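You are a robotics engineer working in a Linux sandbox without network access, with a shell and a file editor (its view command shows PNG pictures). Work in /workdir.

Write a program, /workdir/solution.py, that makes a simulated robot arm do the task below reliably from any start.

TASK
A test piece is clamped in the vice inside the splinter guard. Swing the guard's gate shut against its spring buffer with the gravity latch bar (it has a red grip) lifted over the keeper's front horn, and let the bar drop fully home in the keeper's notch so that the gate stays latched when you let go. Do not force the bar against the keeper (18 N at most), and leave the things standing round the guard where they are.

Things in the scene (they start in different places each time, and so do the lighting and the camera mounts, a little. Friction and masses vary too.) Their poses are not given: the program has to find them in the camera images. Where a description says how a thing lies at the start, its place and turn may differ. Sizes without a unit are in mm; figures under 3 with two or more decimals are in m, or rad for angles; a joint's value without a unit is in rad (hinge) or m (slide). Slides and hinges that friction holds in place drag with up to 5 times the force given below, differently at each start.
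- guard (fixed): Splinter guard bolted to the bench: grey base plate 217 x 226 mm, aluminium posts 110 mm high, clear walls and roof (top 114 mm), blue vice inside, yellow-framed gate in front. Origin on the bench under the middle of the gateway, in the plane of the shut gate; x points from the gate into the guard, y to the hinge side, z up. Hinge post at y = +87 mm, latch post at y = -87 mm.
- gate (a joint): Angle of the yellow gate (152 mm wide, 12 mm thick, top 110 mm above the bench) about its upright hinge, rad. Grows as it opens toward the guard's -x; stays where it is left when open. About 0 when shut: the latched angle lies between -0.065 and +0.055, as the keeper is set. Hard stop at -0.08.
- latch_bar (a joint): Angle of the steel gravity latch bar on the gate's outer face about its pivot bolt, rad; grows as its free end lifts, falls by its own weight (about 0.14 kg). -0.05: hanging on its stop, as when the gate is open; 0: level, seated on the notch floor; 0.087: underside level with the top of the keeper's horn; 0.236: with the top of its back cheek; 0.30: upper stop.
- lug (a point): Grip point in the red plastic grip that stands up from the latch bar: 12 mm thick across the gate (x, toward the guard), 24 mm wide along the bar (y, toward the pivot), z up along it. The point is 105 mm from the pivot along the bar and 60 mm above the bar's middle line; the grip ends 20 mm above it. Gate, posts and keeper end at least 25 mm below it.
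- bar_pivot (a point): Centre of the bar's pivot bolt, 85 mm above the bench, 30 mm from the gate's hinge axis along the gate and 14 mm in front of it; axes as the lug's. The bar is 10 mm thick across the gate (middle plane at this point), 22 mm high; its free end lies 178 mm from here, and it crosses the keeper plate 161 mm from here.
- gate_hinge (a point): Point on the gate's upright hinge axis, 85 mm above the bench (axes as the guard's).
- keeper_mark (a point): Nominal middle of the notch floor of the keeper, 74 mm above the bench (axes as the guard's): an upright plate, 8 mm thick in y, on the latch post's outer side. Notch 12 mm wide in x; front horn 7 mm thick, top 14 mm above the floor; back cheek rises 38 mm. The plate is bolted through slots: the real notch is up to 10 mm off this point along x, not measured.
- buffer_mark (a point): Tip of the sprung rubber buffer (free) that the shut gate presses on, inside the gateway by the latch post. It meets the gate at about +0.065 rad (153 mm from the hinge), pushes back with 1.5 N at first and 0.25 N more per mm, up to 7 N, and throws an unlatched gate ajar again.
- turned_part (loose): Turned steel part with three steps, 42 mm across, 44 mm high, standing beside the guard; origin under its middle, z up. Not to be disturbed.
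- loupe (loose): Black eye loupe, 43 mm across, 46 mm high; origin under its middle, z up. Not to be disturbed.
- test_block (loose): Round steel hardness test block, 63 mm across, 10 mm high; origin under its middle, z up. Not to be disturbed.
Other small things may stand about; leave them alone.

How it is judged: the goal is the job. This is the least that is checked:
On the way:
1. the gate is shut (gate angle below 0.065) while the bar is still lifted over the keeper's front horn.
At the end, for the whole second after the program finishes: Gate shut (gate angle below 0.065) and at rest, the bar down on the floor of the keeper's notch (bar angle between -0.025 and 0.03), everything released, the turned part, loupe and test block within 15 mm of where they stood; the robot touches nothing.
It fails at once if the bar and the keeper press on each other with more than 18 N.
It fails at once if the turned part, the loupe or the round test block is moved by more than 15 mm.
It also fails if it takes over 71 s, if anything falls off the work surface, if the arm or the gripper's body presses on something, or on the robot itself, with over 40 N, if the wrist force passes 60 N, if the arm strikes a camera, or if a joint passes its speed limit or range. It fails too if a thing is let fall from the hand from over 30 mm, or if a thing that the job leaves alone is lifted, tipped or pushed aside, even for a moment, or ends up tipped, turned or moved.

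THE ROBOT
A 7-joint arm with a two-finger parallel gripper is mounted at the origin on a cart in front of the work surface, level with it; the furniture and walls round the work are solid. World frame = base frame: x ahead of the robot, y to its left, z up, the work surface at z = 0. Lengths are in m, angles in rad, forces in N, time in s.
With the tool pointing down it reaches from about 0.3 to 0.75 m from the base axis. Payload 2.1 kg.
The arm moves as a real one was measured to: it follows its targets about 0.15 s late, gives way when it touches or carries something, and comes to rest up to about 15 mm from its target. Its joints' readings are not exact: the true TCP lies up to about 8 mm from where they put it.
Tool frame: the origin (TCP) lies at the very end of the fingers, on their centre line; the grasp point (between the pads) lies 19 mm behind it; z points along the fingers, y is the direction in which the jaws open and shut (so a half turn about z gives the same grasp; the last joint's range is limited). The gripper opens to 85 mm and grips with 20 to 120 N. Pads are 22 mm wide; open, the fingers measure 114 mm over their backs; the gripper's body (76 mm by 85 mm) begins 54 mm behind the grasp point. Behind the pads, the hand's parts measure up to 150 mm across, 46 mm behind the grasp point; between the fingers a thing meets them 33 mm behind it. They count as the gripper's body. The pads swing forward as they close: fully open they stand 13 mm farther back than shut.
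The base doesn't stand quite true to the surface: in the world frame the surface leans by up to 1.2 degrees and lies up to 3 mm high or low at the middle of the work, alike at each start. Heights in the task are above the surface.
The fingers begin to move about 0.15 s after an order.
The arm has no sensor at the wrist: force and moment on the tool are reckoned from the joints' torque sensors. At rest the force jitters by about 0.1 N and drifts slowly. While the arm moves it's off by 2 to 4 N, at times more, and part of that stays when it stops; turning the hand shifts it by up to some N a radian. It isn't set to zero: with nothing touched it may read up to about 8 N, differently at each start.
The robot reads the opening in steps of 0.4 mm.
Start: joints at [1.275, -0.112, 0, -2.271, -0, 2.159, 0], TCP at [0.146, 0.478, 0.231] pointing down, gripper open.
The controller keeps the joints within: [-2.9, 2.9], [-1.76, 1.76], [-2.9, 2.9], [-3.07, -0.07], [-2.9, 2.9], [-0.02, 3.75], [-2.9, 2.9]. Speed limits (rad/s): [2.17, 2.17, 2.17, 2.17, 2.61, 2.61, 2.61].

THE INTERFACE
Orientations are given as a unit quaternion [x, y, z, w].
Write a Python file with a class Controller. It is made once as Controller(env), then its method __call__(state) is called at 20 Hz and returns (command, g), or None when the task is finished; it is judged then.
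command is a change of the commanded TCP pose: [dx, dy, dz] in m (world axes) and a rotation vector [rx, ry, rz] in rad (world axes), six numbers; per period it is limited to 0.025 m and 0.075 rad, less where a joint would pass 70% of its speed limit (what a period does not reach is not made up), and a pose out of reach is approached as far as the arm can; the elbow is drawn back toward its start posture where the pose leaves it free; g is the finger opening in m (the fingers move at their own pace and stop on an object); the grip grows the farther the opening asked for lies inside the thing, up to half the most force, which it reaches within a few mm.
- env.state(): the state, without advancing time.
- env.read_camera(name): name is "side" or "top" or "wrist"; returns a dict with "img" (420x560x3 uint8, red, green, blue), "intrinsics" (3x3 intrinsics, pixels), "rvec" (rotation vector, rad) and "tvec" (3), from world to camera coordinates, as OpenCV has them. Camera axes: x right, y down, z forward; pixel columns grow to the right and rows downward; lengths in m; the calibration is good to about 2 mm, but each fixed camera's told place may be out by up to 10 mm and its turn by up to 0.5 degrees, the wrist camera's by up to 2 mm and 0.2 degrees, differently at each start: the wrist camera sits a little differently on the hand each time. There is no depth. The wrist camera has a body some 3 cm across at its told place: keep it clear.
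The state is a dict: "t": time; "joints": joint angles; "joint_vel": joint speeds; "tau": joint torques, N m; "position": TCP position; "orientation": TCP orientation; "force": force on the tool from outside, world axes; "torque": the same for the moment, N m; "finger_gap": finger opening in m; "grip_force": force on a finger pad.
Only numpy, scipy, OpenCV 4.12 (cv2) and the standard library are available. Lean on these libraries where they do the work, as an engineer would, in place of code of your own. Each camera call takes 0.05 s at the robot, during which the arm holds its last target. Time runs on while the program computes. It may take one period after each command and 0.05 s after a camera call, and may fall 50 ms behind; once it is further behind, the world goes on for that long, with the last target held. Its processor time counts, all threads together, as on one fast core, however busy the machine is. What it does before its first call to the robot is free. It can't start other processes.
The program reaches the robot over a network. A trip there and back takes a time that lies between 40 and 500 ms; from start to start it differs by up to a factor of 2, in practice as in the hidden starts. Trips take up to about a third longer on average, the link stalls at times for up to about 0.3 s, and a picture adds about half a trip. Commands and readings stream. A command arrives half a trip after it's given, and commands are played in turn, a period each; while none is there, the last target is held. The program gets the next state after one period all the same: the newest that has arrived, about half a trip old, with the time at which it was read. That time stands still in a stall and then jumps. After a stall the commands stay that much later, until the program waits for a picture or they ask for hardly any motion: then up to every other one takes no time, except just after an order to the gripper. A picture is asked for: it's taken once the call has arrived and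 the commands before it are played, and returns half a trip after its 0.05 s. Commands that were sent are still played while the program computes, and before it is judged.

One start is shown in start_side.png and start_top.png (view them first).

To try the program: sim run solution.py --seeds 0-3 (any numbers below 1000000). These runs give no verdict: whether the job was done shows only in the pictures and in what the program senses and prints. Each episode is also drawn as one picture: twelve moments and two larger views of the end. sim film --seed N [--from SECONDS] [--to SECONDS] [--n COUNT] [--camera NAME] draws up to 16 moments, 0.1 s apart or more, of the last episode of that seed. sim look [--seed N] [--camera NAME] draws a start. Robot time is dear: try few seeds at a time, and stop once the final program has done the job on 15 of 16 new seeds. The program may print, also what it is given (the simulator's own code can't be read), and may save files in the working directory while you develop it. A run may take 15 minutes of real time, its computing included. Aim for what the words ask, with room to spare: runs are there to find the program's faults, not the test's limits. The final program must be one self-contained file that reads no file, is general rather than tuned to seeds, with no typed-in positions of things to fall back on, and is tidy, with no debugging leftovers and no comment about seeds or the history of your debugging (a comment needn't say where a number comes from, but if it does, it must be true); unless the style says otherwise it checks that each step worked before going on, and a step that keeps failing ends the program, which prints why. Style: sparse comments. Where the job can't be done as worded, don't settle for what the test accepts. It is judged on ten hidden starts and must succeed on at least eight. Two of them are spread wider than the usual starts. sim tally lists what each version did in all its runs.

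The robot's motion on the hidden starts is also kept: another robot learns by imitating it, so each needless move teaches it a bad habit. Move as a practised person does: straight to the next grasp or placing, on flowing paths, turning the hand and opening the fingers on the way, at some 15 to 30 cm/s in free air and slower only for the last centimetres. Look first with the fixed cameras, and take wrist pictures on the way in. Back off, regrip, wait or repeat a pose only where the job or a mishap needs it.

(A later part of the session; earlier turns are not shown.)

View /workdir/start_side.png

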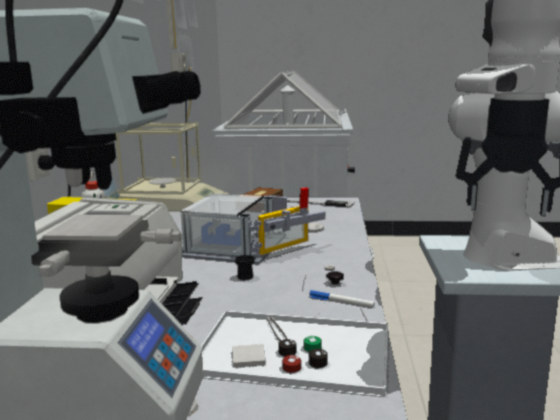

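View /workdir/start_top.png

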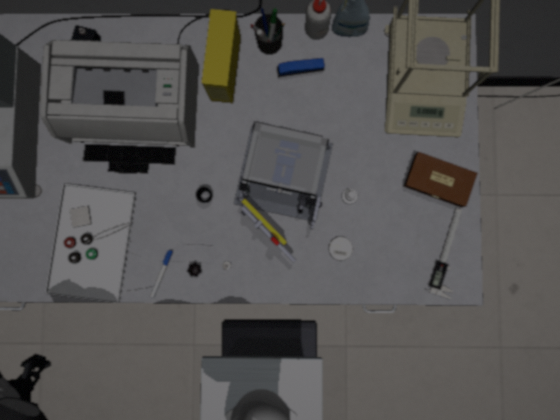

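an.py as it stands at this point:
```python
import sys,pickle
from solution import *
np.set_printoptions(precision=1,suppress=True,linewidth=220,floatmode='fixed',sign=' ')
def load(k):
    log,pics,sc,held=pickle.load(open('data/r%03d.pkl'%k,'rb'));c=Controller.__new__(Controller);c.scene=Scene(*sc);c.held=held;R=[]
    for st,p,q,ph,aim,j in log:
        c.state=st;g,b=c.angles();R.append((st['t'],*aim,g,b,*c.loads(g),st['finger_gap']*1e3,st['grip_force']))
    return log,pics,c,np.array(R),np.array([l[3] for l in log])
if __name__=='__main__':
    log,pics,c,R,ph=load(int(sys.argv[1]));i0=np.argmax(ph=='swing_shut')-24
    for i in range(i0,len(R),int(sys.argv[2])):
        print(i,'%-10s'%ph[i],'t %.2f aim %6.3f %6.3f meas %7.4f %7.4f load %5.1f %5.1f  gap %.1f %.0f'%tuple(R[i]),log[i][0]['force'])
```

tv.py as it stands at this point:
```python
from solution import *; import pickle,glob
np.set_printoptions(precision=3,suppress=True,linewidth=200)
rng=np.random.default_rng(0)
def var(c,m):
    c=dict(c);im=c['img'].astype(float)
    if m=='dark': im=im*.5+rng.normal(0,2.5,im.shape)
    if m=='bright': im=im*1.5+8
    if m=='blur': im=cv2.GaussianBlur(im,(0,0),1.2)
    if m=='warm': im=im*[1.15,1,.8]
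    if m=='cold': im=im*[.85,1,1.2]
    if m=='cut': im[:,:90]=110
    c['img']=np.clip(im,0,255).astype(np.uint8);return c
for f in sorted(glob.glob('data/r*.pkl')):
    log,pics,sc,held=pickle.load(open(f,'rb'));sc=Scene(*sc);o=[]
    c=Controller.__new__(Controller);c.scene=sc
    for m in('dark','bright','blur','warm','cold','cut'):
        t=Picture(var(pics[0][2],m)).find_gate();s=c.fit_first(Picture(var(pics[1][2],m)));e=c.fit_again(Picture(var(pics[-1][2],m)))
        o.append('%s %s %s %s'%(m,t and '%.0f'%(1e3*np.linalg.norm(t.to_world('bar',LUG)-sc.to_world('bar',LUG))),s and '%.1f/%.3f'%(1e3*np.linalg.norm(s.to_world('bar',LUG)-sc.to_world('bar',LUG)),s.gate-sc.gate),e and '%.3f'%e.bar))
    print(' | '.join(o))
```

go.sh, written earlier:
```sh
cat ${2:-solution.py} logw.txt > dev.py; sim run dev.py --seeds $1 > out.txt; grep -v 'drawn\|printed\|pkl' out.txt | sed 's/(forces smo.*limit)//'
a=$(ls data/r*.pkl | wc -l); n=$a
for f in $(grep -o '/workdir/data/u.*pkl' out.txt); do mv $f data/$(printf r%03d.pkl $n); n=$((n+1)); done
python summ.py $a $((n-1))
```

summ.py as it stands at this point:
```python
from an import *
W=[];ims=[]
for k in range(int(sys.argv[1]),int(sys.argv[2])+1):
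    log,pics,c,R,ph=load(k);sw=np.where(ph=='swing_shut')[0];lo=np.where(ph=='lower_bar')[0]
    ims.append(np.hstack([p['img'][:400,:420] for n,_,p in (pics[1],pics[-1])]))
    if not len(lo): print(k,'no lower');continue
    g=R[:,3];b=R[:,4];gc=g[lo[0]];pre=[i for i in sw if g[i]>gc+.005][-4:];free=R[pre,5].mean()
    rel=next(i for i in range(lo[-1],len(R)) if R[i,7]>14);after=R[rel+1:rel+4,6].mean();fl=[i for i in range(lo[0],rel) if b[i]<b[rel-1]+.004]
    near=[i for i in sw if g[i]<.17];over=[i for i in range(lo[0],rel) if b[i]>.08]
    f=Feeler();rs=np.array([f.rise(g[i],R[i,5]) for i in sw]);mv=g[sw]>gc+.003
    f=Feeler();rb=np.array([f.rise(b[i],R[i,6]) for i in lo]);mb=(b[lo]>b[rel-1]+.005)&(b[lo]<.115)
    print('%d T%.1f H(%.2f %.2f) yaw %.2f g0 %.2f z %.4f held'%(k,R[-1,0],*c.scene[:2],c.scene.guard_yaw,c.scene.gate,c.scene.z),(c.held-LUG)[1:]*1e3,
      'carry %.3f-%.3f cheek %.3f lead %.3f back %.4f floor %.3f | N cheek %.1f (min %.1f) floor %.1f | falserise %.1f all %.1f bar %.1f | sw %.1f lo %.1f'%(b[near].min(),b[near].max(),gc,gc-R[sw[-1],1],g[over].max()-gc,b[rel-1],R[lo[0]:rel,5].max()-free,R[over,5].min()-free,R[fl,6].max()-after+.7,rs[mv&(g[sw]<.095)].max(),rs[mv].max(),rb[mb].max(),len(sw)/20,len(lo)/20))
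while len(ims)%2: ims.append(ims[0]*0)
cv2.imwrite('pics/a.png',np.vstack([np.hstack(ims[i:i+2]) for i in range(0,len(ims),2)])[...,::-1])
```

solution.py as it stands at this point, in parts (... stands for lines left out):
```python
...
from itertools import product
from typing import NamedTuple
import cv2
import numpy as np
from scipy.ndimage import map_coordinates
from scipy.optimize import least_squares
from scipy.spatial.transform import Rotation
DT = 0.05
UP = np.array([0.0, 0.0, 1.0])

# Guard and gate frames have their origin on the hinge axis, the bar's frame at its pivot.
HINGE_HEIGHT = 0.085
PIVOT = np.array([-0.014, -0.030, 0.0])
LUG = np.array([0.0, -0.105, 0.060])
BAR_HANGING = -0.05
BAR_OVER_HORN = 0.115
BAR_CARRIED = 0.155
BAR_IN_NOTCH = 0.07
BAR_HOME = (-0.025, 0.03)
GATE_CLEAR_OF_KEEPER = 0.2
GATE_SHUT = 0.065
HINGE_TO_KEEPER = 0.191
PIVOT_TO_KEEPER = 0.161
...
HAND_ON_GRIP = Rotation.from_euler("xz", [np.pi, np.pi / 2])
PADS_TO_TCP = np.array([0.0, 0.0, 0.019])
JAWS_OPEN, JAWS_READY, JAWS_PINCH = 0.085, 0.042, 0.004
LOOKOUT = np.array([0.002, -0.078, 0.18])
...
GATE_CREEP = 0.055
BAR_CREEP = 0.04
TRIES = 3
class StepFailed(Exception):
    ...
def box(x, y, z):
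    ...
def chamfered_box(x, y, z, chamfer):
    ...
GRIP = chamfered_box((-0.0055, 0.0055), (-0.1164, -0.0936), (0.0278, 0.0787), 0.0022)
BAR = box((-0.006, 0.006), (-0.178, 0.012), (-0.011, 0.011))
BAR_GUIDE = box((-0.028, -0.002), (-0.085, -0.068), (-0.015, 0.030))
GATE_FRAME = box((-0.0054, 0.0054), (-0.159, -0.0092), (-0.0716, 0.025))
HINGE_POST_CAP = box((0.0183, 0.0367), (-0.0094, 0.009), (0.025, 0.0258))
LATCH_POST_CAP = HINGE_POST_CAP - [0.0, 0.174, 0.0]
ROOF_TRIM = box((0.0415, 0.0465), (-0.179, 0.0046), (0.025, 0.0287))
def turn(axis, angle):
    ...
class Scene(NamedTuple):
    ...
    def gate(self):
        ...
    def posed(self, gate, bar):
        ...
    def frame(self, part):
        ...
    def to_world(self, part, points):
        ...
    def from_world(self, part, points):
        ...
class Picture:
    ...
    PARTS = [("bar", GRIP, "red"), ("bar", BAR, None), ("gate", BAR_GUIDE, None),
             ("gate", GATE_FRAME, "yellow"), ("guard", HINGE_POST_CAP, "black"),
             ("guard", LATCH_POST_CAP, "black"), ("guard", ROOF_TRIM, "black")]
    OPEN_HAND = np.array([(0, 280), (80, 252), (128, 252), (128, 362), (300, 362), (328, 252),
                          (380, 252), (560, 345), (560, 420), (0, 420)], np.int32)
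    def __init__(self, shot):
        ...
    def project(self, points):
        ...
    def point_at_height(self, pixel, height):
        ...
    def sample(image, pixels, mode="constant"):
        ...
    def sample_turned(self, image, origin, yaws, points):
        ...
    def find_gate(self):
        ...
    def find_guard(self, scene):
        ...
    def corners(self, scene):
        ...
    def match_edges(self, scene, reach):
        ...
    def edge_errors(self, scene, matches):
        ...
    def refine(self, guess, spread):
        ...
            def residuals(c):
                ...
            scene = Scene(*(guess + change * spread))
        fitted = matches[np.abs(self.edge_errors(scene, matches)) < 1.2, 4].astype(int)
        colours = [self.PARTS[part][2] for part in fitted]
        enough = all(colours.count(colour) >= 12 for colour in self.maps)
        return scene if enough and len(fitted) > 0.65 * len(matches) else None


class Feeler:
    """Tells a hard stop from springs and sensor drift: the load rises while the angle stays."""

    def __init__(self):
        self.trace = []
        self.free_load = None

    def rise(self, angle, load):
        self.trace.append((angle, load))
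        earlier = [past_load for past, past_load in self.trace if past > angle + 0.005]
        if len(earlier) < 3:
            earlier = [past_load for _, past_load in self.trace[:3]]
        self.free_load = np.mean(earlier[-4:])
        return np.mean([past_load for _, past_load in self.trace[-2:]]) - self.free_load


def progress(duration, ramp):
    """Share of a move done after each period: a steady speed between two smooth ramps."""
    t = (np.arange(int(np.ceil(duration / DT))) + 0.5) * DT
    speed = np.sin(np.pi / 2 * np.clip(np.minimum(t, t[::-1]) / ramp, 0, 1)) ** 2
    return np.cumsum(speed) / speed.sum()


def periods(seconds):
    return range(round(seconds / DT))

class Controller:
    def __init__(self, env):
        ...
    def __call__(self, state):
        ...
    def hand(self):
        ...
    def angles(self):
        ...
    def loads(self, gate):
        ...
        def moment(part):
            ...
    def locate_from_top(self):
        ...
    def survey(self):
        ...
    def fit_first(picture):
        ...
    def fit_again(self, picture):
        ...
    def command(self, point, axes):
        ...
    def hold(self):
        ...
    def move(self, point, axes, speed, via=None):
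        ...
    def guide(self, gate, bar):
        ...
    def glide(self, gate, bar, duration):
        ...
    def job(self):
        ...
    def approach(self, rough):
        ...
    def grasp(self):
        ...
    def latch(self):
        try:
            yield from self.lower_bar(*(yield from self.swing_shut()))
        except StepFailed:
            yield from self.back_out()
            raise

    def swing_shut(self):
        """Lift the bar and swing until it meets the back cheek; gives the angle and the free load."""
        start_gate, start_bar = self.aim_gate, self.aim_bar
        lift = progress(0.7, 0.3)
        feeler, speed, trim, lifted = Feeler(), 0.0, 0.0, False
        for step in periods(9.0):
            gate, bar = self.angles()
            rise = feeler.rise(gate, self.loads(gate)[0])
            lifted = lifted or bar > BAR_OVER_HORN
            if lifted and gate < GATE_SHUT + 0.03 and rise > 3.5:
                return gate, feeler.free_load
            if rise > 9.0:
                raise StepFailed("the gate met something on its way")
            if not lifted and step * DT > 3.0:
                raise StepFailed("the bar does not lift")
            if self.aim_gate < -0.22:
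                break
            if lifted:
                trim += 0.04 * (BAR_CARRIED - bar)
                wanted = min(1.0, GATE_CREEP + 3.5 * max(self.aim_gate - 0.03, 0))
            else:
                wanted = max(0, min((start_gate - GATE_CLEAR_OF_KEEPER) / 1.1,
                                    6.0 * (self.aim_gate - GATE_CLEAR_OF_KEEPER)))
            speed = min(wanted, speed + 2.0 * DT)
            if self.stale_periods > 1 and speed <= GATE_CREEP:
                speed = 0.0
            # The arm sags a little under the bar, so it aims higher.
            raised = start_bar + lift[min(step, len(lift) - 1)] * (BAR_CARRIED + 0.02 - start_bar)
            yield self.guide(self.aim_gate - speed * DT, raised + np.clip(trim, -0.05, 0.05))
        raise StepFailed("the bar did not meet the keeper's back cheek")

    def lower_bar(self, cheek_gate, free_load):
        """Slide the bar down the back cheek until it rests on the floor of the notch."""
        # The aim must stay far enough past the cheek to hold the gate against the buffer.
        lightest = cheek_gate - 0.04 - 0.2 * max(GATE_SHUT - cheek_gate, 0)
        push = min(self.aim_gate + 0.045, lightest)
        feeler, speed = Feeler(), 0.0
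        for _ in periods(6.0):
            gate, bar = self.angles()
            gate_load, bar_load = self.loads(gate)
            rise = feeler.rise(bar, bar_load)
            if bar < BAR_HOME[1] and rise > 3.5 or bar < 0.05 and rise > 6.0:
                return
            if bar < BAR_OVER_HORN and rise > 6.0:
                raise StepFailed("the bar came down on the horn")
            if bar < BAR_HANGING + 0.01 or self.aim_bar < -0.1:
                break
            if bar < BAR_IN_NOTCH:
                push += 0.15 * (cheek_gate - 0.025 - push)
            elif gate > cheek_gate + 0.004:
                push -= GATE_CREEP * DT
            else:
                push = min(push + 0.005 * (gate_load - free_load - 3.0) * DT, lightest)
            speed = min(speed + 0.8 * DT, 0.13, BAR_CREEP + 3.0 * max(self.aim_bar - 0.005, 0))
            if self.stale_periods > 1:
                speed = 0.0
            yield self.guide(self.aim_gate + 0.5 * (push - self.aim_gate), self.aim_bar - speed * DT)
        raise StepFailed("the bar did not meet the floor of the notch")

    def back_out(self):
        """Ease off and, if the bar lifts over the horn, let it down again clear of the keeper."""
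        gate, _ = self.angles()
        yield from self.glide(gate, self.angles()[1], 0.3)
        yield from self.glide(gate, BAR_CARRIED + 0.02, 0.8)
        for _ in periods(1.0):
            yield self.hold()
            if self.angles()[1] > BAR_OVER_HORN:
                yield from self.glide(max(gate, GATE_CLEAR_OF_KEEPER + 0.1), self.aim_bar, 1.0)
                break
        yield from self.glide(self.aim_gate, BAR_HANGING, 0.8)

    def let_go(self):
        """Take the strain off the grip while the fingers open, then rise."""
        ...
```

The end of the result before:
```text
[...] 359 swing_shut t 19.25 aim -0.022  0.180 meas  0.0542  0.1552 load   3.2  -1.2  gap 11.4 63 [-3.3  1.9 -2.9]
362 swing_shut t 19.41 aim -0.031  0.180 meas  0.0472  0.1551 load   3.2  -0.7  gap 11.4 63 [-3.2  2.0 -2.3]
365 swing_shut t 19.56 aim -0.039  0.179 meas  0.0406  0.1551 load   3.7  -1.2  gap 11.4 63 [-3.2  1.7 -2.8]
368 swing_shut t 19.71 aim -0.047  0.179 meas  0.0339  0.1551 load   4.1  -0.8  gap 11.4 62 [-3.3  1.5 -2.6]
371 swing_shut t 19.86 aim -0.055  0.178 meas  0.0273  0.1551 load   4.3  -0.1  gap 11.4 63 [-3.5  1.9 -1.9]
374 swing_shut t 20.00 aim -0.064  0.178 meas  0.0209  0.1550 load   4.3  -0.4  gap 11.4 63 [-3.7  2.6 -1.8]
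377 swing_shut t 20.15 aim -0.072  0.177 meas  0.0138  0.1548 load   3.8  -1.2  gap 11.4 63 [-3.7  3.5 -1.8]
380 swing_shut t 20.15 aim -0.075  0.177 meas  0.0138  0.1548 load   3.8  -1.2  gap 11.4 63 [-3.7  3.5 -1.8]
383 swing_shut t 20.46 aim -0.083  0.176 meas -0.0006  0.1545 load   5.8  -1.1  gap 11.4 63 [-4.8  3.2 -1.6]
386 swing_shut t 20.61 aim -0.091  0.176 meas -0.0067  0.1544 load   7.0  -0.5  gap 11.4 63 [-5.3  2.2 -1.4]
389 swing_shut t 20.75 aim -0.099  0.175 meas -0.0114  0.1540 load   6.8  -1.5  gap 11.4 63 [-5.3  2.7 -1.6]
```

```bash
cd /workdir; python an.py 7 1 | awk '$1>=372 && $1<=440' | cut -c1-100; python - <<'E'
from an import *
for k in range(1,8):
    log,pics,c,R,ph=load(k);d=np.diff(R[:,0]);print(k,'stale',(d==0).sum(),'jumps',d[(d>.12)].round(2).tolist())
E
```

```text
372 swing_shut t 19.91 aim -0.058  0.178 meas  0.0250  0.1551 load   3.8  -0.3  gap 11.4 63 [-3.2  2
373 swing_shut t 19.96 aim -0.061  0.178 meas  0.0229  0.1551 load   4.1  -0.4  gap 11.4 63 [-3.5  2
374 swing_shut t 20.00 aim -0.064  0.178 meas  0.0209  0.1550 load   4.3  -0.4  gap 11.4 63 [-3.7  2
375 swing_shut t 20.06 aim -0.066  0.178 meas  0.0181  0.1551 load   4.0  -1.3  gap 11.4 63 [-3.7  3
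376 swing_shut t 20.10 aim -0.069  0.177 meas  0.0162  0.1550 load   4.1  -1.3  gap 11.4 63 [-3.7  2
377 swing_shut t 20.15 aim -0.072  0.177 meas  0.0138  0.1548 load   3.8  -1.2  gap 11.4 63 [-3.7  3
378 swing_shut t 20.15 aim -0.075  0.177 meas  0.0138  0.1548 load   3.8  -1.2  gap 11.4 63 [-3.7  3
379 swing_shut t 20.15 aim -0.075  0.177 meas  0.0138  0.1548 load   3.8  -1.2  gap 11.4 63 [-3.7  3
380 swing_shut t 20.15 aim -0.075  0.177 meas  0.0138  0.1548 load   3.8  -1.2  gap 11.4 63 [-3.7  3
381 swing_shut t 20.36 aim -0.077  0.177 meas  0.0040  0.1546 load   5.3  -1.4  gap 11.4 63 [-4.5  2
382 swing_shut t 20.41 aim -0.080  0.176 meas  0.0017  0.1546 load   5.6  -1.2  gap 11.4 63 [-4.8  3
383 swing_shut t 20.46 aim -0.083  0.176 meas -0.0006  0.1545 load   5.8  -1.1  gap 11.4 63 [-4.8  3
384 swing_shut t 20.49 aim -0.086  0.176 meas -0.0020  0.1544 load   6.1  -0.7  gap 11.4 63 [-5.0  3
385 swing_shut t 20.56 aim -0.088  0.176 meas -0.0047  0.1544 load   6.8  -0.2  gap 11.4 63 [-5.2  2
386 swing_shut t 20.61 aim -0.091  0.176 meas -0.0067  0.1544 load   7.0  -0.5  gap 11.4 63 [-5.3  2
387 swing_shut t 20.65 aim -0.094  0.176 meas -0.0084  0.1544 load   6.7  -0.9  gap 11.4 63 [-5.0  2
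388 swing_shut t 20.71 aim -0.097  0.176 meas -0.0105  0.1541 load   6.5  -1.5  gap 11.4 63 [-5.1  2
389 swing_shut t 20.75 aim -0.099  0.175 meas -0.0114  0.1540 load   6.8  -1.5  gap 11.4 63 [-5.3  2
390 swing_shut t 20.81 aim -0.102  0.175 meas -0.0128  0.1541 load   6.4  -2.7  gap 11.4 63 [-5.0  3
391 swing_shut t 20.85 aim -0.105  0.175 meas -0.0142  0.1541 load   6.5  -2.0  gap 11.4 63 [-5.0  2
392 swing_shut t 20.91 aim -0.108  0.175 meas -0.0164  0.1540 load   7.0  -2.3  gap 11.4 63 [-5.3  2
393 swing_shut t 20.96 aim -0.110  0.175 meas -0.0187  0.1540 load   7.0  -1.8  gap 11.4 63 [-5.4  2
394 swing_shut t 21.00 aim -0.113  0.175 meas -0.0206  0.1539 load   7.6  -1.5  gap 11.4 64 [-5.7  2
395 swing_shut t 21.03 aim -0.116  0.175 meas -0.0221  0.1539 load   7.5  -2.4  gap 11.4 64 [-5.6  2
396 swing_shut t 21.08 aim -0.119  0.175 meas -0.0245  0.1538 load   7.9  -2.6  gap 11.4 64 [-5.7  2
397 swing_shut t 21.15 aim -0.121  0.174 meas -0.0276  0.1539 load   7.6  -2.5  gap 11.4 64 [-5.6  2
398 swing_shut t 21.21 aim -0.124  0.174 meas -0.0303  0.1538 load   8.1  -3.0  gap 11.4 64 [-5.8  2
399 swing_shut t 21.26 aim -0.127  0.174 meas -0.0325  0.1537 load   7.6  -3.1  gap 11.4 64 [-5.5  2
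400 swing_shut t 21.31 aim -0.130  0.174 meas -0.0350  0.1538 load   7.6  -1.9  gap 11.4 64 [-5.4  1
401 swing_shut t 21.34 aim -0.132  0.174 meas -0.0364  0.1536 load   7.8  -2.2  gap 11.4 64 [-5.5  2
402 swing_shut t 21.41 aim -0.135  0.174 meas -0.0394  0.1536 load   7.8  -2.6  gap 11.4 64 [-5.6  2
403 swing_shut t 21.46 aim -0.138  0.174 meas -0.0418  0.1535 load   8.6  -1.8  gap 11.4 64 [-6.2  2
404 swing_shut t 21.51 aim -0.141  0.174 meas -0.0439  0.1534 load   8.5  -2.4  gap 11.4 64 [-6.0  2
405 swing_shut t 21.54 aim -0.143  0.174 meas -0.0456  0.1535 load   8.6  -2.7  gap 11.4 64 [-6.3  2
406 swing_shut t 21.61 aim -0.146  0.174 meas -0.0486  0.1534 load   8.1  -2.2  gap 11.4 65 [-6.0  2
407 swing_shut t 21.66 aim -0.149  0.173 meas -0.0508  0.1533 load   7.4  -3.0  gap 11.4 65 [-5.3  2
408 swing_shut t 21.71 aim -0.152  0.173 meas -0.0532  0.1534 load   8.2  -2.4  gap 11.4 65 [-5.9  2
409 swing_shut t 21.75 aim -0.154  0.173 meas -0.0546  0.1531 load  10.1  -1.6  gap 11.4 65 [-7.5  2
410 swing_shut t 21.78 aim -0.157  0.173 meas -0.0544  0.1525 load   9.9  -3.4  gap 11.4 66 [-7.1  3
411 swing_shut t 21.86 aim -0.160  0.173 meas -0.0545  0.1524 load  10.0  -2.5  gap 11.4 67 [-7.1  2
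412 swing_shut t 21.89 aim -0.163  0.173 meas -0.0546  0.1523 load  10.4  -2.9  gap 11.4 67 [-7.4  2
413 swing_shut t 21.96 aim -0.165  0.173 meas -0.0548  0.1522 load  11.0  -3.4  gap 11.4 68 [-7.8  3
414 swing_shut t 22.00 aim -0.168  0.173 meas -0.0550  0.1522 load  11.2  -3.3  gap 11.4 69 [-7.9  3
415 swing_shut t 22.05 aim -0.171  0.173 meas -0.0551  0.1521 load  11.8  -3.3  gap 11.4 70 [-8.3  3
416 lower_bar  t 22.11 aim -0.148  0.171 meas -0.0552  0.1519 load  12.5  -2.8  gap 11.4 70 [-9.0  3
417 lower_bar  t 22.15 aim -0.137  0.167 meas -0.0553  0.1518 load  12.8  -3.6  gap 11.4 71 [-9.1  3
418 lower_bar  t 22.21 aim -0.131  0.161 meas -0.0555  0.1518 load  13.4  -3.2  gap 11.4 72 [-9.5  4
419 lower_bar  t 22.26 aim -0.127  0.155 meas -0.0556  0.1515 load  13.7  -2.7  gap 11.4 73 [-9.6  3
420 lower_bar  t 22.31 aim -0.125  0.148 meas -0.0557  0.1514 load  14.5  -3.0  gap 11.4 74 [-10.3  
421 lower_bar  t 22.36 aim -0.124  0.142 meas -0.0559  0.1514 load  15.0  -2.9  gap 11.4 75 [-10.6  
422 lower_bar  t 22.41 aim -0.123  0.135 meas -0.0559  0.1512 load  15.7  -3.4  gap 11.4 75 [-10.9  
423 lower_bar  t 22.46 aim -0.122  0.129 meas -0.0561  0.1512 load  16.1  -3.3  gap 11.4 76 [-11.3  
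424 lower_bar  t 22.50 aim -0.120  0.122 meas -0.0562  0.1511 load  16.7  -3.6  gap 11.4 77 [-11.6  
425 lower_bar  t 22.55 aim -0.119  0.116 meas -0.0560  0.1508 load  16.1  -3.6  gap 11.4 77 [-11.2  
426 lower_bar  t 22.61 aim -0.118  0.109 meas -0.0551  0.1494 load  13.7  -4.5  gap 11.4 75 [-9.1  4
427 lower_bar  t 22.66 aim -0.118  0.103 meas -0.0544  0.1470 load  11.3  -6.2  gap 11.4 72 [-7.4  4
428 lower_bar  t 22.71 aim -0.118  0.096 meas -0.0543  0.1435 load  10.1  -7.1  gap 11.4 70 [-7.1  5
429 lower_bar  t 22.74 aim -0.118  0.090 meas -0.0542  0.1408 load   9.5  -6.3  gap 11.4 68 [-7.0  4
430 lower_bar  t 22.80 aim -0.119  0.083 meas -0.0541  0.1362 load   8.7  -5.2  gap 11.4 67 [-7.0  5
431 lower_bar  t 22.86 aim -0.120  0.077 meas -0.0540  0.1303 load   8.3  -5.7  gap 11.4 66 [-7.0  5
432 lower_bar  t 22.91 aim -0.120  0.070 meas -0.0541  0.1241 load   8.5  -6.0  gap 11.4 66 [-6.9  5
433 lower_bar  t 22.96 aim -0.121  0.064 meas -0.0542  0.1176 load   9.0  -5.6  gap 11.4 66 [-7.2  4
434 lower_bar  t 23.01 aim -0.122  0.057 meas -0.0541  0.1110 load   8.8  -4.5  gap 11.4 66 [-7.3  5
435 lower_bar  t 23.05 aim -0.122  0.051 meas -0.0541  0.1055 load   8.5  -4.3  gap 11.4 66 [-6.9  5
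436 lower_bar  t 23.11 aim -0.123  0.044 meas -0.0541  0.0980 load   8.7  -4.8  gap 11.4 65 [-7.0  4
437 lower_bar  t 23.15 aim -0.124  0.038 meas -0.0541  0.0926 load   8.3  -6.2  gap 11.4 65 [-6.7  5
438 lower_bar  t 23.21 aim -0.124  0.031 meas -0.0542  0.0851 load   8.3  -3.9  gap 11.4 65 [-6.5  4
439 lower_bar  t 23.25 aim -0.125  0.025 meas -0.0542  0.0798 load   9.6  -3.9  gap 11.4 65 [-7.3  4
440 lower_bar  t 23.31 aim -0.126  0.020 meas -0.0543  0.0722 load  10.4  -5.2  gap 11.4 65 [-7.6  4
1 stale 1 jumps [0.43, 0.64]
2 stale 6 jumps [0.28, 0.28, 0.61, 0.16]
3 stale 9 jumps [0.39, 0.17, 0.68, 0.26, 0.13, 0.18]
4 stale 5 jumps [0.33, 0.48, 0.26]
5 stale 4 jumps [0.28, 0.22, 0.58]
6 stale 3 jumps [0.29, 0.52, 0.16, 0.12]
7 stale 11 jumps [0.28, 0.28, 0.6, 0.2, 0.59, 0.16, 0.21]
```

```bash
cd /workdir; python - <<'E'
s=open('solution.py').read()
def rep(a,b):
    global s
    assert s.count(a)==1,a
    s=s.replace(a,b)
a=s.index("class Feeler");b=s.index("def progress")
s=s[:a]+'''class Feeler:
    """Tells a hard stop from springs and sensor drift: the load rises while the angle stays."""

    def __init__(self):
        self.trace = {}
        self.free_load = self.rise = 0.0
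        self.stopped = False

    def update(self, time, angle, load):
        self.trace[time] = angle, load
        times = np.array(list(self.trace))
        angles, loads = np.array(list(self.trace.values())).T
        before = loads[angles > angle + 0.005]
        self.free_load = np.mean(before[-4:] if len(before) >= 3 else loads[:3])
        self.rise = np.mean(loads[-2:]) - self.free_load
        earlier = angles[times < time - 0.11]
        self.stopped = len(earlier) > 0 and earlier[-1] - angle < 0.0012


'''+s[b:]
rep('''            rise = feeler.rise(gate, self.loads(gate)[0])
''','''            feeler.update(self.state["t"], gate, self.loads(gate)[0])
''')
rep('''gate < GATE_SHUT + 0.03 and rise > 3.5:''','''gate < GATE_SHUT + 0.03 and feeler.rise > (3.0 if feeler.stopped else 6.0):''')
rep("if rise > 9.0:","if feeler.rise > 9.0:")
rep('''            rise = feeler.rise(bar, bar_load)
            if bar < BAR_HOME[1] and rise > 3.5 or bar < 0.05 and rise > 6.0:
                return
            if bar < BAR_OVER_HORN and rise > 6.0:
''','''            feeler.update(self.state["t"], bar, bar_load)
            if (bar < BAR_HOME[1] and feeler.rise > 3.5) or (bar < 0.05 and feeler.rise > 6.0):
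                return
            if bar < BAR_OVER_HORN and feeler.rise > 6.0:
''')
rep("BAR_OVER_HORN = 0.115\nBAR_CARRIED = 0.155","BAR_OVER_HORN = 0.125\nBAR_CARRIED = 0.165")
rep('''        gate, _ = self.angles()
        yield from self.glide(gate, self.angles()[1], 0.3)
''','''        gate, bar = self.angles()
        yield from self.glide(gate, bar, 0.3)
''')
rep('''        yield from self.glide(self.aim_gate, BAR_HANGING, 0.8)
''','''        yield from self.glide(self.aim_gate, BAR_HANGING, 0.8)
        for _ in periods(0.6):
            yield self.hold()
''')
rep('''            yield from self.lower_bar(*(yield from self.swing_shut()))
''','''            cheek_gate, free_load = yield from self.swing_shut()
            yield from self.lower_bar(cheek_gate, free_load)
''')
open('solution.py','w').write(s)
s=open('summ.py').read()
rep("f=Feeler();rs=np.array([f.rise(g[i],R[i,5]) for i in sw])","f=Feeler();rs,stp=np.array([(f.update(R[i,0],g[i],R[i,5]),f.rise,f.stopped)[1:] for i in sw]).T")
rep("f.rise(b[i],R[i,6])","(f.update(R[i,0],b[i],R[i,6]),f.rise)[1]")
rep("rs[mv&(g[sw]<.095)].max()","(rs*stp)[mv&(g[sw]<.095)].max()")
open('summ.py','w').write(s)
E
python summ.py 1 6 | cut -d'|' -f3; bash go.sh 100-107
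```

View /workdir/pics/a.png

```text
 falserise 0.0 all 1.7 bar 1.3 
 falserise 0.0 all 2.8 bar 2.2 
 falserise 0.0 all 1.6 bar 1.0 
 falserise 0.0 all 1.1 bar 0.6 
 falserise -0.0 all 1.4 bar 1.4 
 falserise -0.0 all 2.1 bar 0.6 
seed 100: ran (15.7 s)
  peaks : {'wrist_N': 12.91, 'joint_speed': 0.25}
    Gate at -0.048 rad, bar at 0.006 rad.
seed 101: ran (15.01 s)
  peaks : {'wrist_N': 7.18, 'joint_speed': 0.34}
    Gate at 0.025 rad, bar at 0.003 rad.
seed 102: ran (14.73 s)
  peaks : {'wrist_N': 7.38, 'joint_speed': 0.29}
    Gate at -0.018 rad, bar at 0.006 rad.
seed 103: ran (16.65 s)
  peaks : {'wrist_N': 7.55, 'joint_speed': 0.28}
    Gate at -0.034 rad, bar at 0.003 rad.
seed 104: ran (13.55 s)
  peaks : {'wrist_N': 7.64, 'joint_speed': 0.26}
    Gate at 0.016 rad, bar at 0.003 rad.
seed 105: ran (15.02 s)
  peaks : {'wrist_N': 13.03, 'joint_speed': 0.32}
    Gate at 0.014 rad, bar at 0.000 rad.
seed 106: ran (16.59 s)
  peaks : {'wrist_N': 10.68, 'joint_speed': 0.31}
    Gate at -0.046 rad, bar at 0.003 rad.
seed 107: ran (15.56 s)
  peaks : {'wrist_N': 8.66, 'joint_speed': 0.31}
    Gate at 0.004 rad, bar at 0.005 rad.
8 run
8 T13.7 H(0.57 0.11) yaw 0.05 g0 0.71 z 0.0853 held [-2.4  0.6] carry 0.161-0.164 cheek -0.035 lead 0.120 back 0.0004 floor 0.008 | N cheek 7.0 (min -1.5) floor 7.2 | falserise 0.0 all 1.9 bar 1.3 | sw 5.2 lo 1.9
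9 T13.1 H(0.63 -0.02) yaw 0.34 g0 0.62 z 0.0866 held [-0.7 -0.2] carry 0.162-0.173 cheek 0.014 lead 0.091 back 0.0012 floor 0.001 | N cheek 5.8 (min 1.8) floor 3.5 | falserise 0.0 all 1.3 bar 1.5 | sw 3.9 lo 2.5
10 T12.9 H(0.54 0.03) yaw 0.21 g0 0.82 z 0.0843 held [-1.4  2.6] carry 0.165-0.172 cheek -0.024 lead 0.101 back 0.0011 floor 0.009 | N cheek 6.3 (min 0.9) floor 6.1 | falserise 0.0 all 1.4 bar 1.2 | sw 4.6 lo 1.9
11 T14.6 H(0.49 -0.03) yaw 0.18 g0 0.77 z 0.0863 held [-0.4  1.6] carry 0.161-0.176 cheek -0.046 lead 0.120 back 0.0007 floor -0.002 | N cheek 7.4 (min 1.1) floor 4.9 | falserise 0.0 all 1.5 bar 2.2 | sw 5.5 lo 2.5
12 T11.8 H(0.55 0.03) yaw -0.14 g0 0.73 z 0.0858 held [-2.1  1.1] carry 0.160-0.164 cheek 0.014 lead 0.099 back 0.0003 floor -0.003 | N cheek 5.3 (min 0.9) floor 4.5 | falserise -0.0 all 2.5 bar 0.7 | sw 3.9 lo 2.0
13 T13.0 H(0.60 0.05) yaw -0.36 g0 0.84 z 0.0857 held [-3.2  2.1] carry 0.165-0.173 cheek -0.004 lead 0.098 back 0.0000 floor 0.004 | N cheek 9.0 (min 3.4) floor 9.2 | falserise 0.0 all 1.8 bar 1.1 | sw 4.2 lo 2.4
14 T14.6 H(0.64 -0.00) yaw -0.24 g0 0.80 z 0.0863 held [-3.1  1.8] carry 0.163-0.169 cheek -0.055 lead 0.125 back 0.0001 floor -0.001 | N cheek 7.7 (min 2.1) floor 6.4 | falserise -0.0 all 1.6 bar 2.5 | sw 5.7 lo 2.2
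15 T13.6 H(0.61 -0.02) yaw -0.22 g0 0.91 z 0.0847 held [-3.1  1.8] carry 0.163-0.169 cheek -0.007 lead 0.112 back 0.0002 floor -0.004 | N cheek 6.5 (min 1.7) floor 6.4 | falserise 0.0 all 2.2 bar 2.5 | sw 4.5 lo 2.2
```

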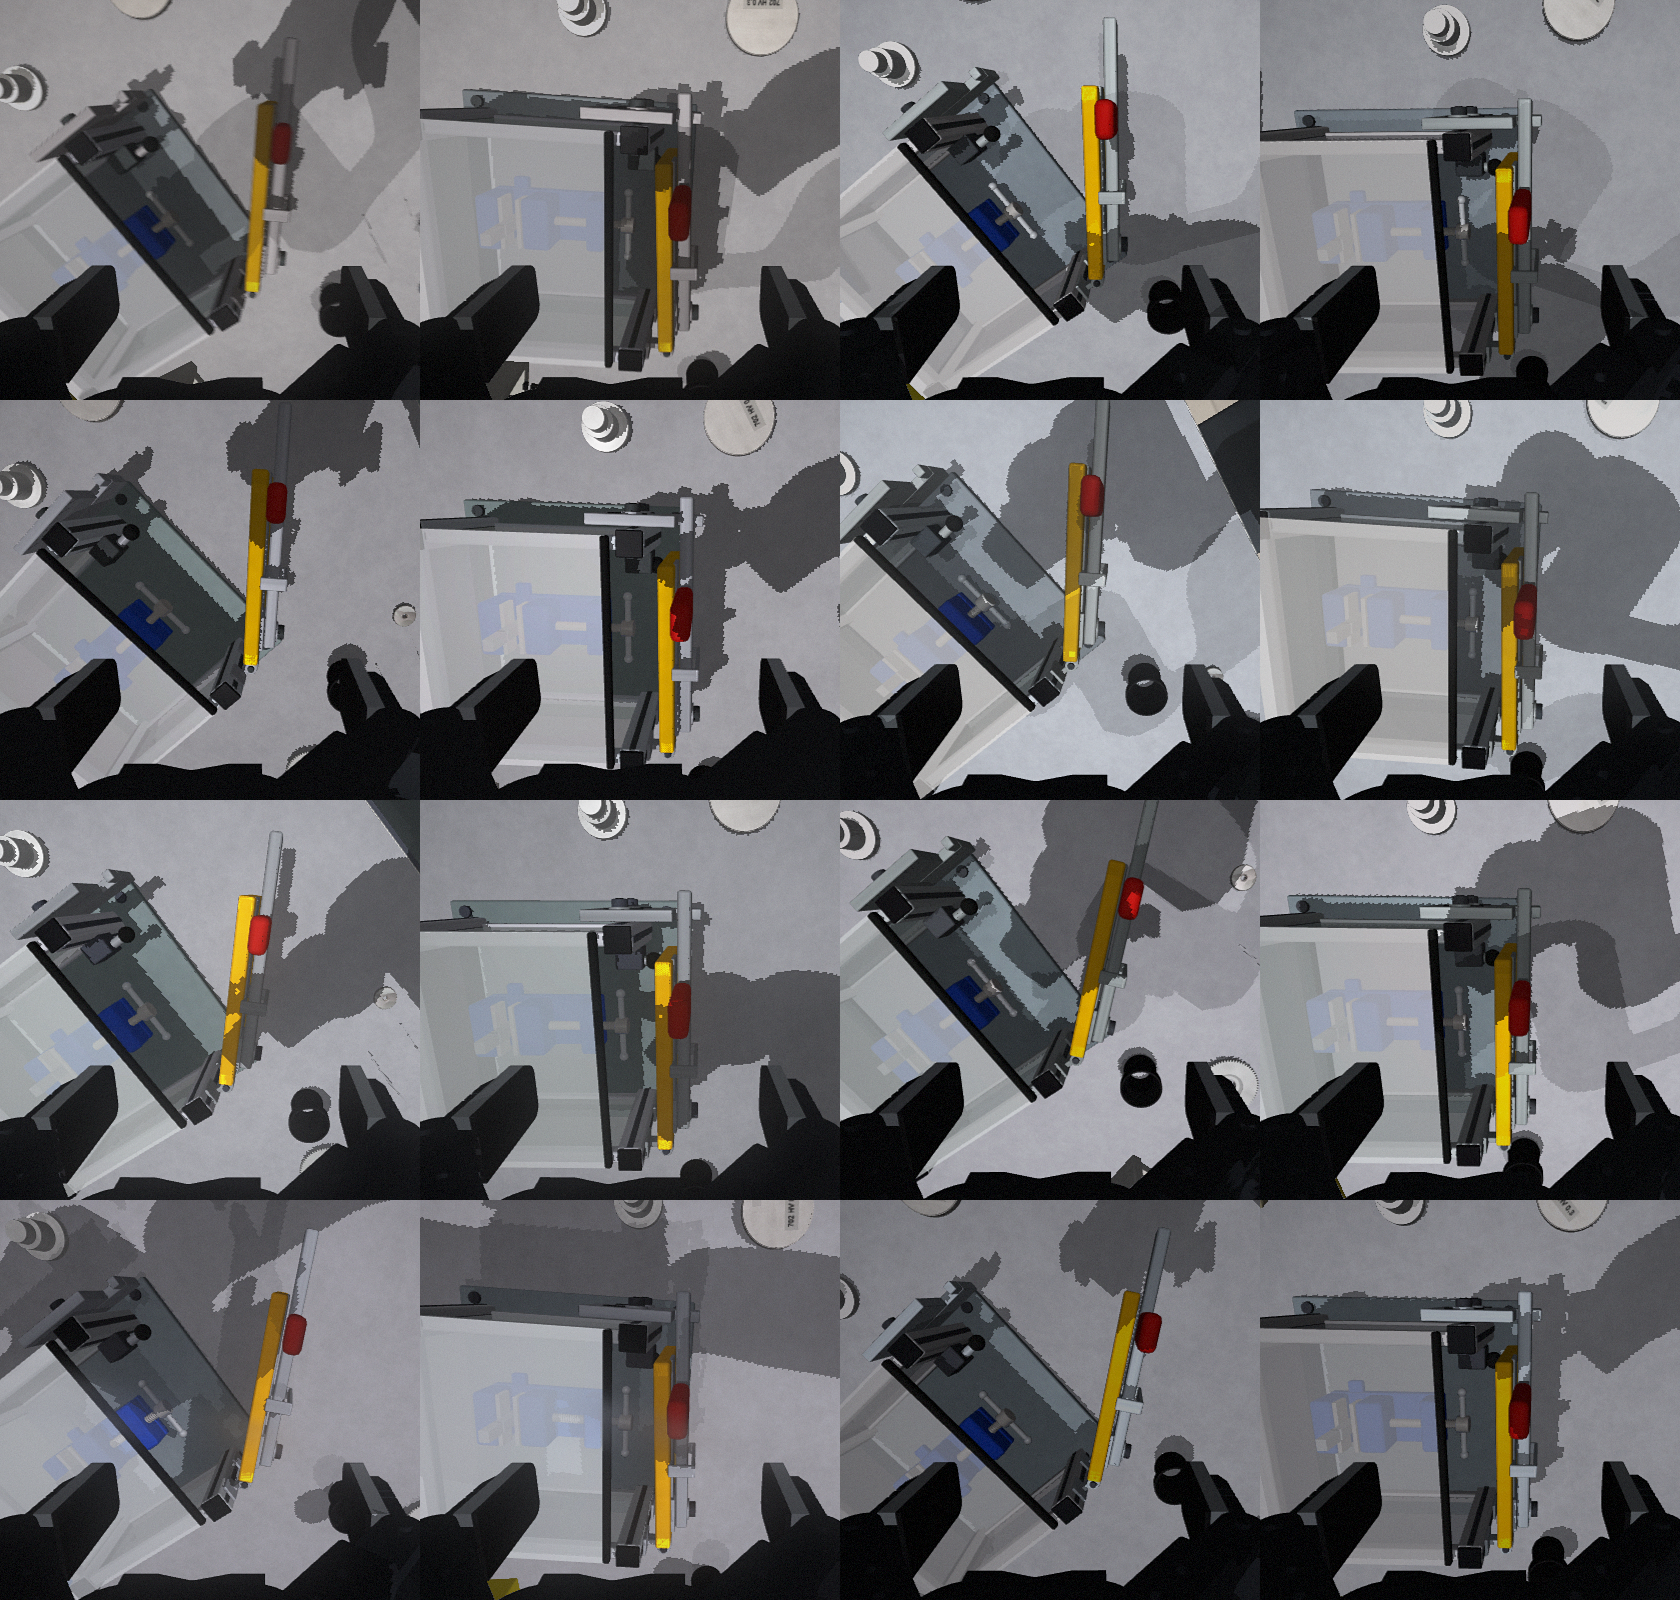

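```bash
cd /workdir; python an.py 13 2 | sed -n '/lower_bar/,$p' | head -34 | cut -c1-92; python - <<'E'
from an import *
import collections
for k in range(3,16):
    log,pics,c,R,ph=load(k);o=[]
    for p,f in((pics[1][2],c.fit_first),(pics[-1][2],c.fit_again)):
        p=Picture(p);s=f(p);m=p.match_edges(s,4);e=abs(p.edge_errors(s,m))<1.2
        o.append('%.2f %s'%(e.mean(),np.bincount(m[e,4].astype(int),minlength=7)[[0,3,4,5,6]]))
    t=Picture(pics[0][2]);g=t.find_gate();rail=g.to_world('gate',np.linspace([0,-.155,.022],[0,-.012,.022],30))
    lug=g.to_world('bar',GRIP.mean(0));n,_,st,ce=cv2.connectedComponentsWithStats(np.uint8(t.maps['red']>.4))
    print(k,o,'top score %.2f area %d'%(t.sample(cv2.GaussianBlur(t.maps['yellow'],(0,0),1),t.project(rail)).mean(),st[np.linalg.norm(ce-t.project(lug),axis=1).argmin(),4]))
E
sed -i 's/data\/r\*.pkl/data\/r01*.pkl/' tv.py; python tv.py; sim tally | tail -4
```

```text
167 lower_bar  t 9.11 aim -0.080  0.181 meas -0.0039  0.1646 load   6.3   2.1  gap 11.4 67 [
169 lower_bar  t 9.20 aim -0.063  0.171 meas -0.0040  0.1645 load   6.7   2.4  gap 11.4 69 [
171 lower_bar  t 9.29 aim -0.059  0.158 meas -0.0043  0.1645 load   7.6   2.3  gap 11.4 70 [
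173 lower_bar  t 9.40 aim -0.058  0.145 meas -0.0045  0.1642 load   8.4   2.7  gap 11.4 72 [
175 lower_bar  t 9.49 aim -0.058  0.132 meas -0.0046  0.1640 load   8.8   2.8  gap 11.4 73 [
177 lower_bar  t 9.59 aim -0.058  0.119 meas -0.0048  0.1632 load   8.9   1.2  gap 11.4 73 [
179 lower_bar  t 9.71 aim -0.058  0.106 meas -0.0046  0.1594 load   8.2  -1.7  gap 11.4 72 [
181 lower_bar  t 9.80 aim -0.058  0.093 meas -0.0046  0.1533 load   8.4  -1.1  gap 11.4 69 [
183 lower_bar  t 9.91 aim -0.058  0.080 meas -0.0048  0.1416 load   9.1  -0.0  gap 11.4 68 [
185 lower_bar  t 10.01 aim -0.058  0.067 meas -0.0050  0.1294 load   9.5   2.0  gap 11.4 69 
187 lower_bar  t 10.11 aim -0.058  0.054 meas -0.0052  0.1159 load  10.6   2.7  gap 11.4 71 
189 lower_bar  t 10.22 aim -0.058  0.041 meas -0.0053  0.1019 load  11.5   1.8  gap 11.4 72 
191 lower_bar  t 10.28 aim -0.058  0.028 meas -0.0052  0.0944 load  11.3   1.9  gap 11.4 73 
193 lower_bar  t 10.40 aim -0.058  0.018 meas -0.0053  0.0779 load  11.4   2.6  gap 11.4 74 
195 lower_bar  t 10.43 aim -0.058  0.011 meas -0.0053  0.0735 load  11.7   2.1  gap 11.4 74 
197 lower_bar  t 10.61 aim -0.053  0.005 meas -0.0054  0.0501 load  11.7   1.9  gap 11.4 75 
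199 lower_bar  t 10.71 aim -0.047  0.001 meas -0.0054  0.0368 load  11.6   1.8  gap 11.4 75 
201 lower_bar  t 10.80 aim -0.042 -0.003 meas -0.0055  0.0255 load  11.8   2.5  gap 11.4 76 
203 lower_bar  t 10.90 aim -0.038 -0.007 meas -0.0054  0.0155 load  11.7   2.6  gap 11.4 76 
205 lower_bar  t 11.01 aim -0.036 -0.011 meas -0.0054  0.0073 load  11.2   2.8  gap 11.4 76 
207 lower_bar  t 11.09 aim -0.034 -0.015 meas -0.0050  0.0048 load  10.8   2.8  gap 11.4 75 
209 lower_bar  t 11.12 aim -0.033 -0.019 meas -0.0050  0.0048 load  10.6   3.0  gap 11.4 74 
211 lower_bar  t 11.12 aim -0.032 -0.019 meas -0.0050  0.0048 load  10.6   3.0  gap 11.4 74 
213 lower_bar  t 11.40 aim -0.031 -0.021 meas -0.0045  0.0042 load   9.5   6.1  gap 11.4 70 
215 let_go     t 11.50 aim -0.031 -0.021 meas -0.0045  0.0041 load   9.3   6.6  gap 11.4 69 
217 let_go     t 11.62 aim -0.031 -0.021 meas -0.0045  0.0041 load   9.4   7.2  gap 11.4 68 
219 let_go     t 11.70 aim -0.031 -0.021 meas -0.0044  0.0039 load   9.1   5.8  gap 11.4 68 
221 let_go     t 11.82 aim -0.031 -0.021 meas -0.0041  0.0034 load   9.1   9.2  gap 11.4 68 
223 let_go     t 11.92 aim -0.031 -0.021 meas -0.0042  0.0036 load   8.9   8.9  gap 11.4 67 
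225 let_go     t 12.01 aim -0.031 -0.021 meas -0.0039  0.0034 load   8.4   8.8  gap 11.4 67 
227 let_go     t 12.10 aim -0.031 -0.021 meas -0.0023 -0.0002 load  -0.6   1.5  gap 17.1 0 [
229 let_go     t 12.20 aim -0.031 -0.021 meas -0.0008 -0.0021 load  -0.3   1.1  gap 32.0 0 [
231 let_go     t 12.30 aim -0.031 -0.021 meas  0.0017 -0.0021 load   0.0   0.4  gap 47.0 0 [
233 let_go     t 12.41 aim -0.031 -0.021 meas  0.0031 -0.0021 load  -0.1   1.0  gap 63.0 0 [
3 ['0.99 [ 46  41  39  49  39]', '1.00 [ 60  44  27  52  43]'] top score 0.69 area 34
4 ['0.99 [ 47  40  40  47  38]', '0.99 [ 61  45  22  52  41]'] top score 0.78 area 41
5 ['0.98 [ 48  40  40  51  45]', '1.00 [ 62  44  15  52  41]'] top score 0.84 area 43
6 ['1.00 [ 45  41  40  51  45]', '1.00 [ 60  45  27  52  43]'] top score 0.68 area 34
7 ['1.00 [ 46  42  40  43  45]', '0.99 [ 62  43  21  52  41]'] top score 0.79 area 31
8 ['0.92 [ 42  39  39  36  43]', '1.00 [ 60  45  18  44  40]'] top score 0.64 area 33
9 ['0.94 [ 46  40  40  37  42]', '0.98 [ 60  42  16  50  39]'] top score 0.80 area 51
10 ['0.99 [ 47  41  40  48  45]', '0.97 [ 60  44  21  40  41]'] top score 0.71 area 37
11 ['0.99 [ 48  42  40  39  45]', '1.00 [ 60  45  22  52  41]'] top score 0.87 area 45
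12 ['1.00 [ 45  41  40  48  44]', '1.00 [ 60  43  20  52  41]'] top score 0.76 area 42
13 ['0.99 [ 48  42  40  49  45]', '0.99 [ 60  44  27  52  42]'] top score 0.94 area 41
14 ['1.00 [ 46  61  40  48  42]', '1.00 [ 60  46  26  52  38]'] top score 0.72 area 38
15 ['1.00 [ 47  33  40  47  45]', '1.00 [ 61  46  22  52  42]'] top score 0.81 area 38
dark 8 0.2/-0.004 0.009 | bright 9 0.2/-0.000 0.006 | blur 8 0.3/0.002 0.011 | warm 9 0.2/0.002 0.001 | cold 9 0.9/-0.002 0.006 | cut 9 0.0/0.000 0.006
dark 16 0.8/0.002 0.003 | bright 16 0.5/0.003 0.003 | blur 16 0.3/-0.003 0.003 | warm 16 0.2/0.003 0.004 | cold 16 1.4/0.000 0.004 | cut 16 0.9/0.001 0.003
dark 16 0.2/-0.003 0.003 | bright 16 0.1/0.000 0.006 | blur 16 0.4/0.001 0.003 | warm 16 0.4/0.002 0.003 | cold 15 0.9/-0.003 0.005 | cut 16 0.3/0.002 0.003
dark 15 0.2/-0.005 -0.005 | bright 15 0.1/0.001 0.001 | blur 15 1.7/-0.005 0.003 | warm 15 0.2/0.000 -0.001 | cold 15 0.6/0.000 0.004 | cut 15 0.7/-0.007 0.000
dark 8 0.3/-0.001 0.002 | bright 8 0.3/-0.003 0.005 | blur 8 0.4/0.003 0.006 | warm 8 0.3/-0.002 0.004 | cold 8 0.8/0.002 0.020 | cut 8 0.7/0.002 0.003
dark 8 0.2/0.000 0.004 | bright 8 0.2/0.003 0.005 | blur 8 0.8/0.003 0.005 | warm 9 0.3/-0.002 0.005 | cold 9 0.3/0.003 0.003 | cut 8 0.1/-0.001 0.005
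version 7, dev.py: 4 runs, on seeds 10-13; peak wrist force 12 N, highest fall 0 mm, largest shift of a thing to be left alone 0 mm
version 8, dev.py: 1 runs, on seeds 6; peak wrist force 10 N, highest fall 0 mm, largest shift of a thing to be left alone 0 mm
version 9, dev.py: 8 runs, on seeds 100-107; peak wrist force 13 N, highest fall 0 mm, largest shift of a thing to be left alone 0 mm
The program as it stands hasn't run.
```

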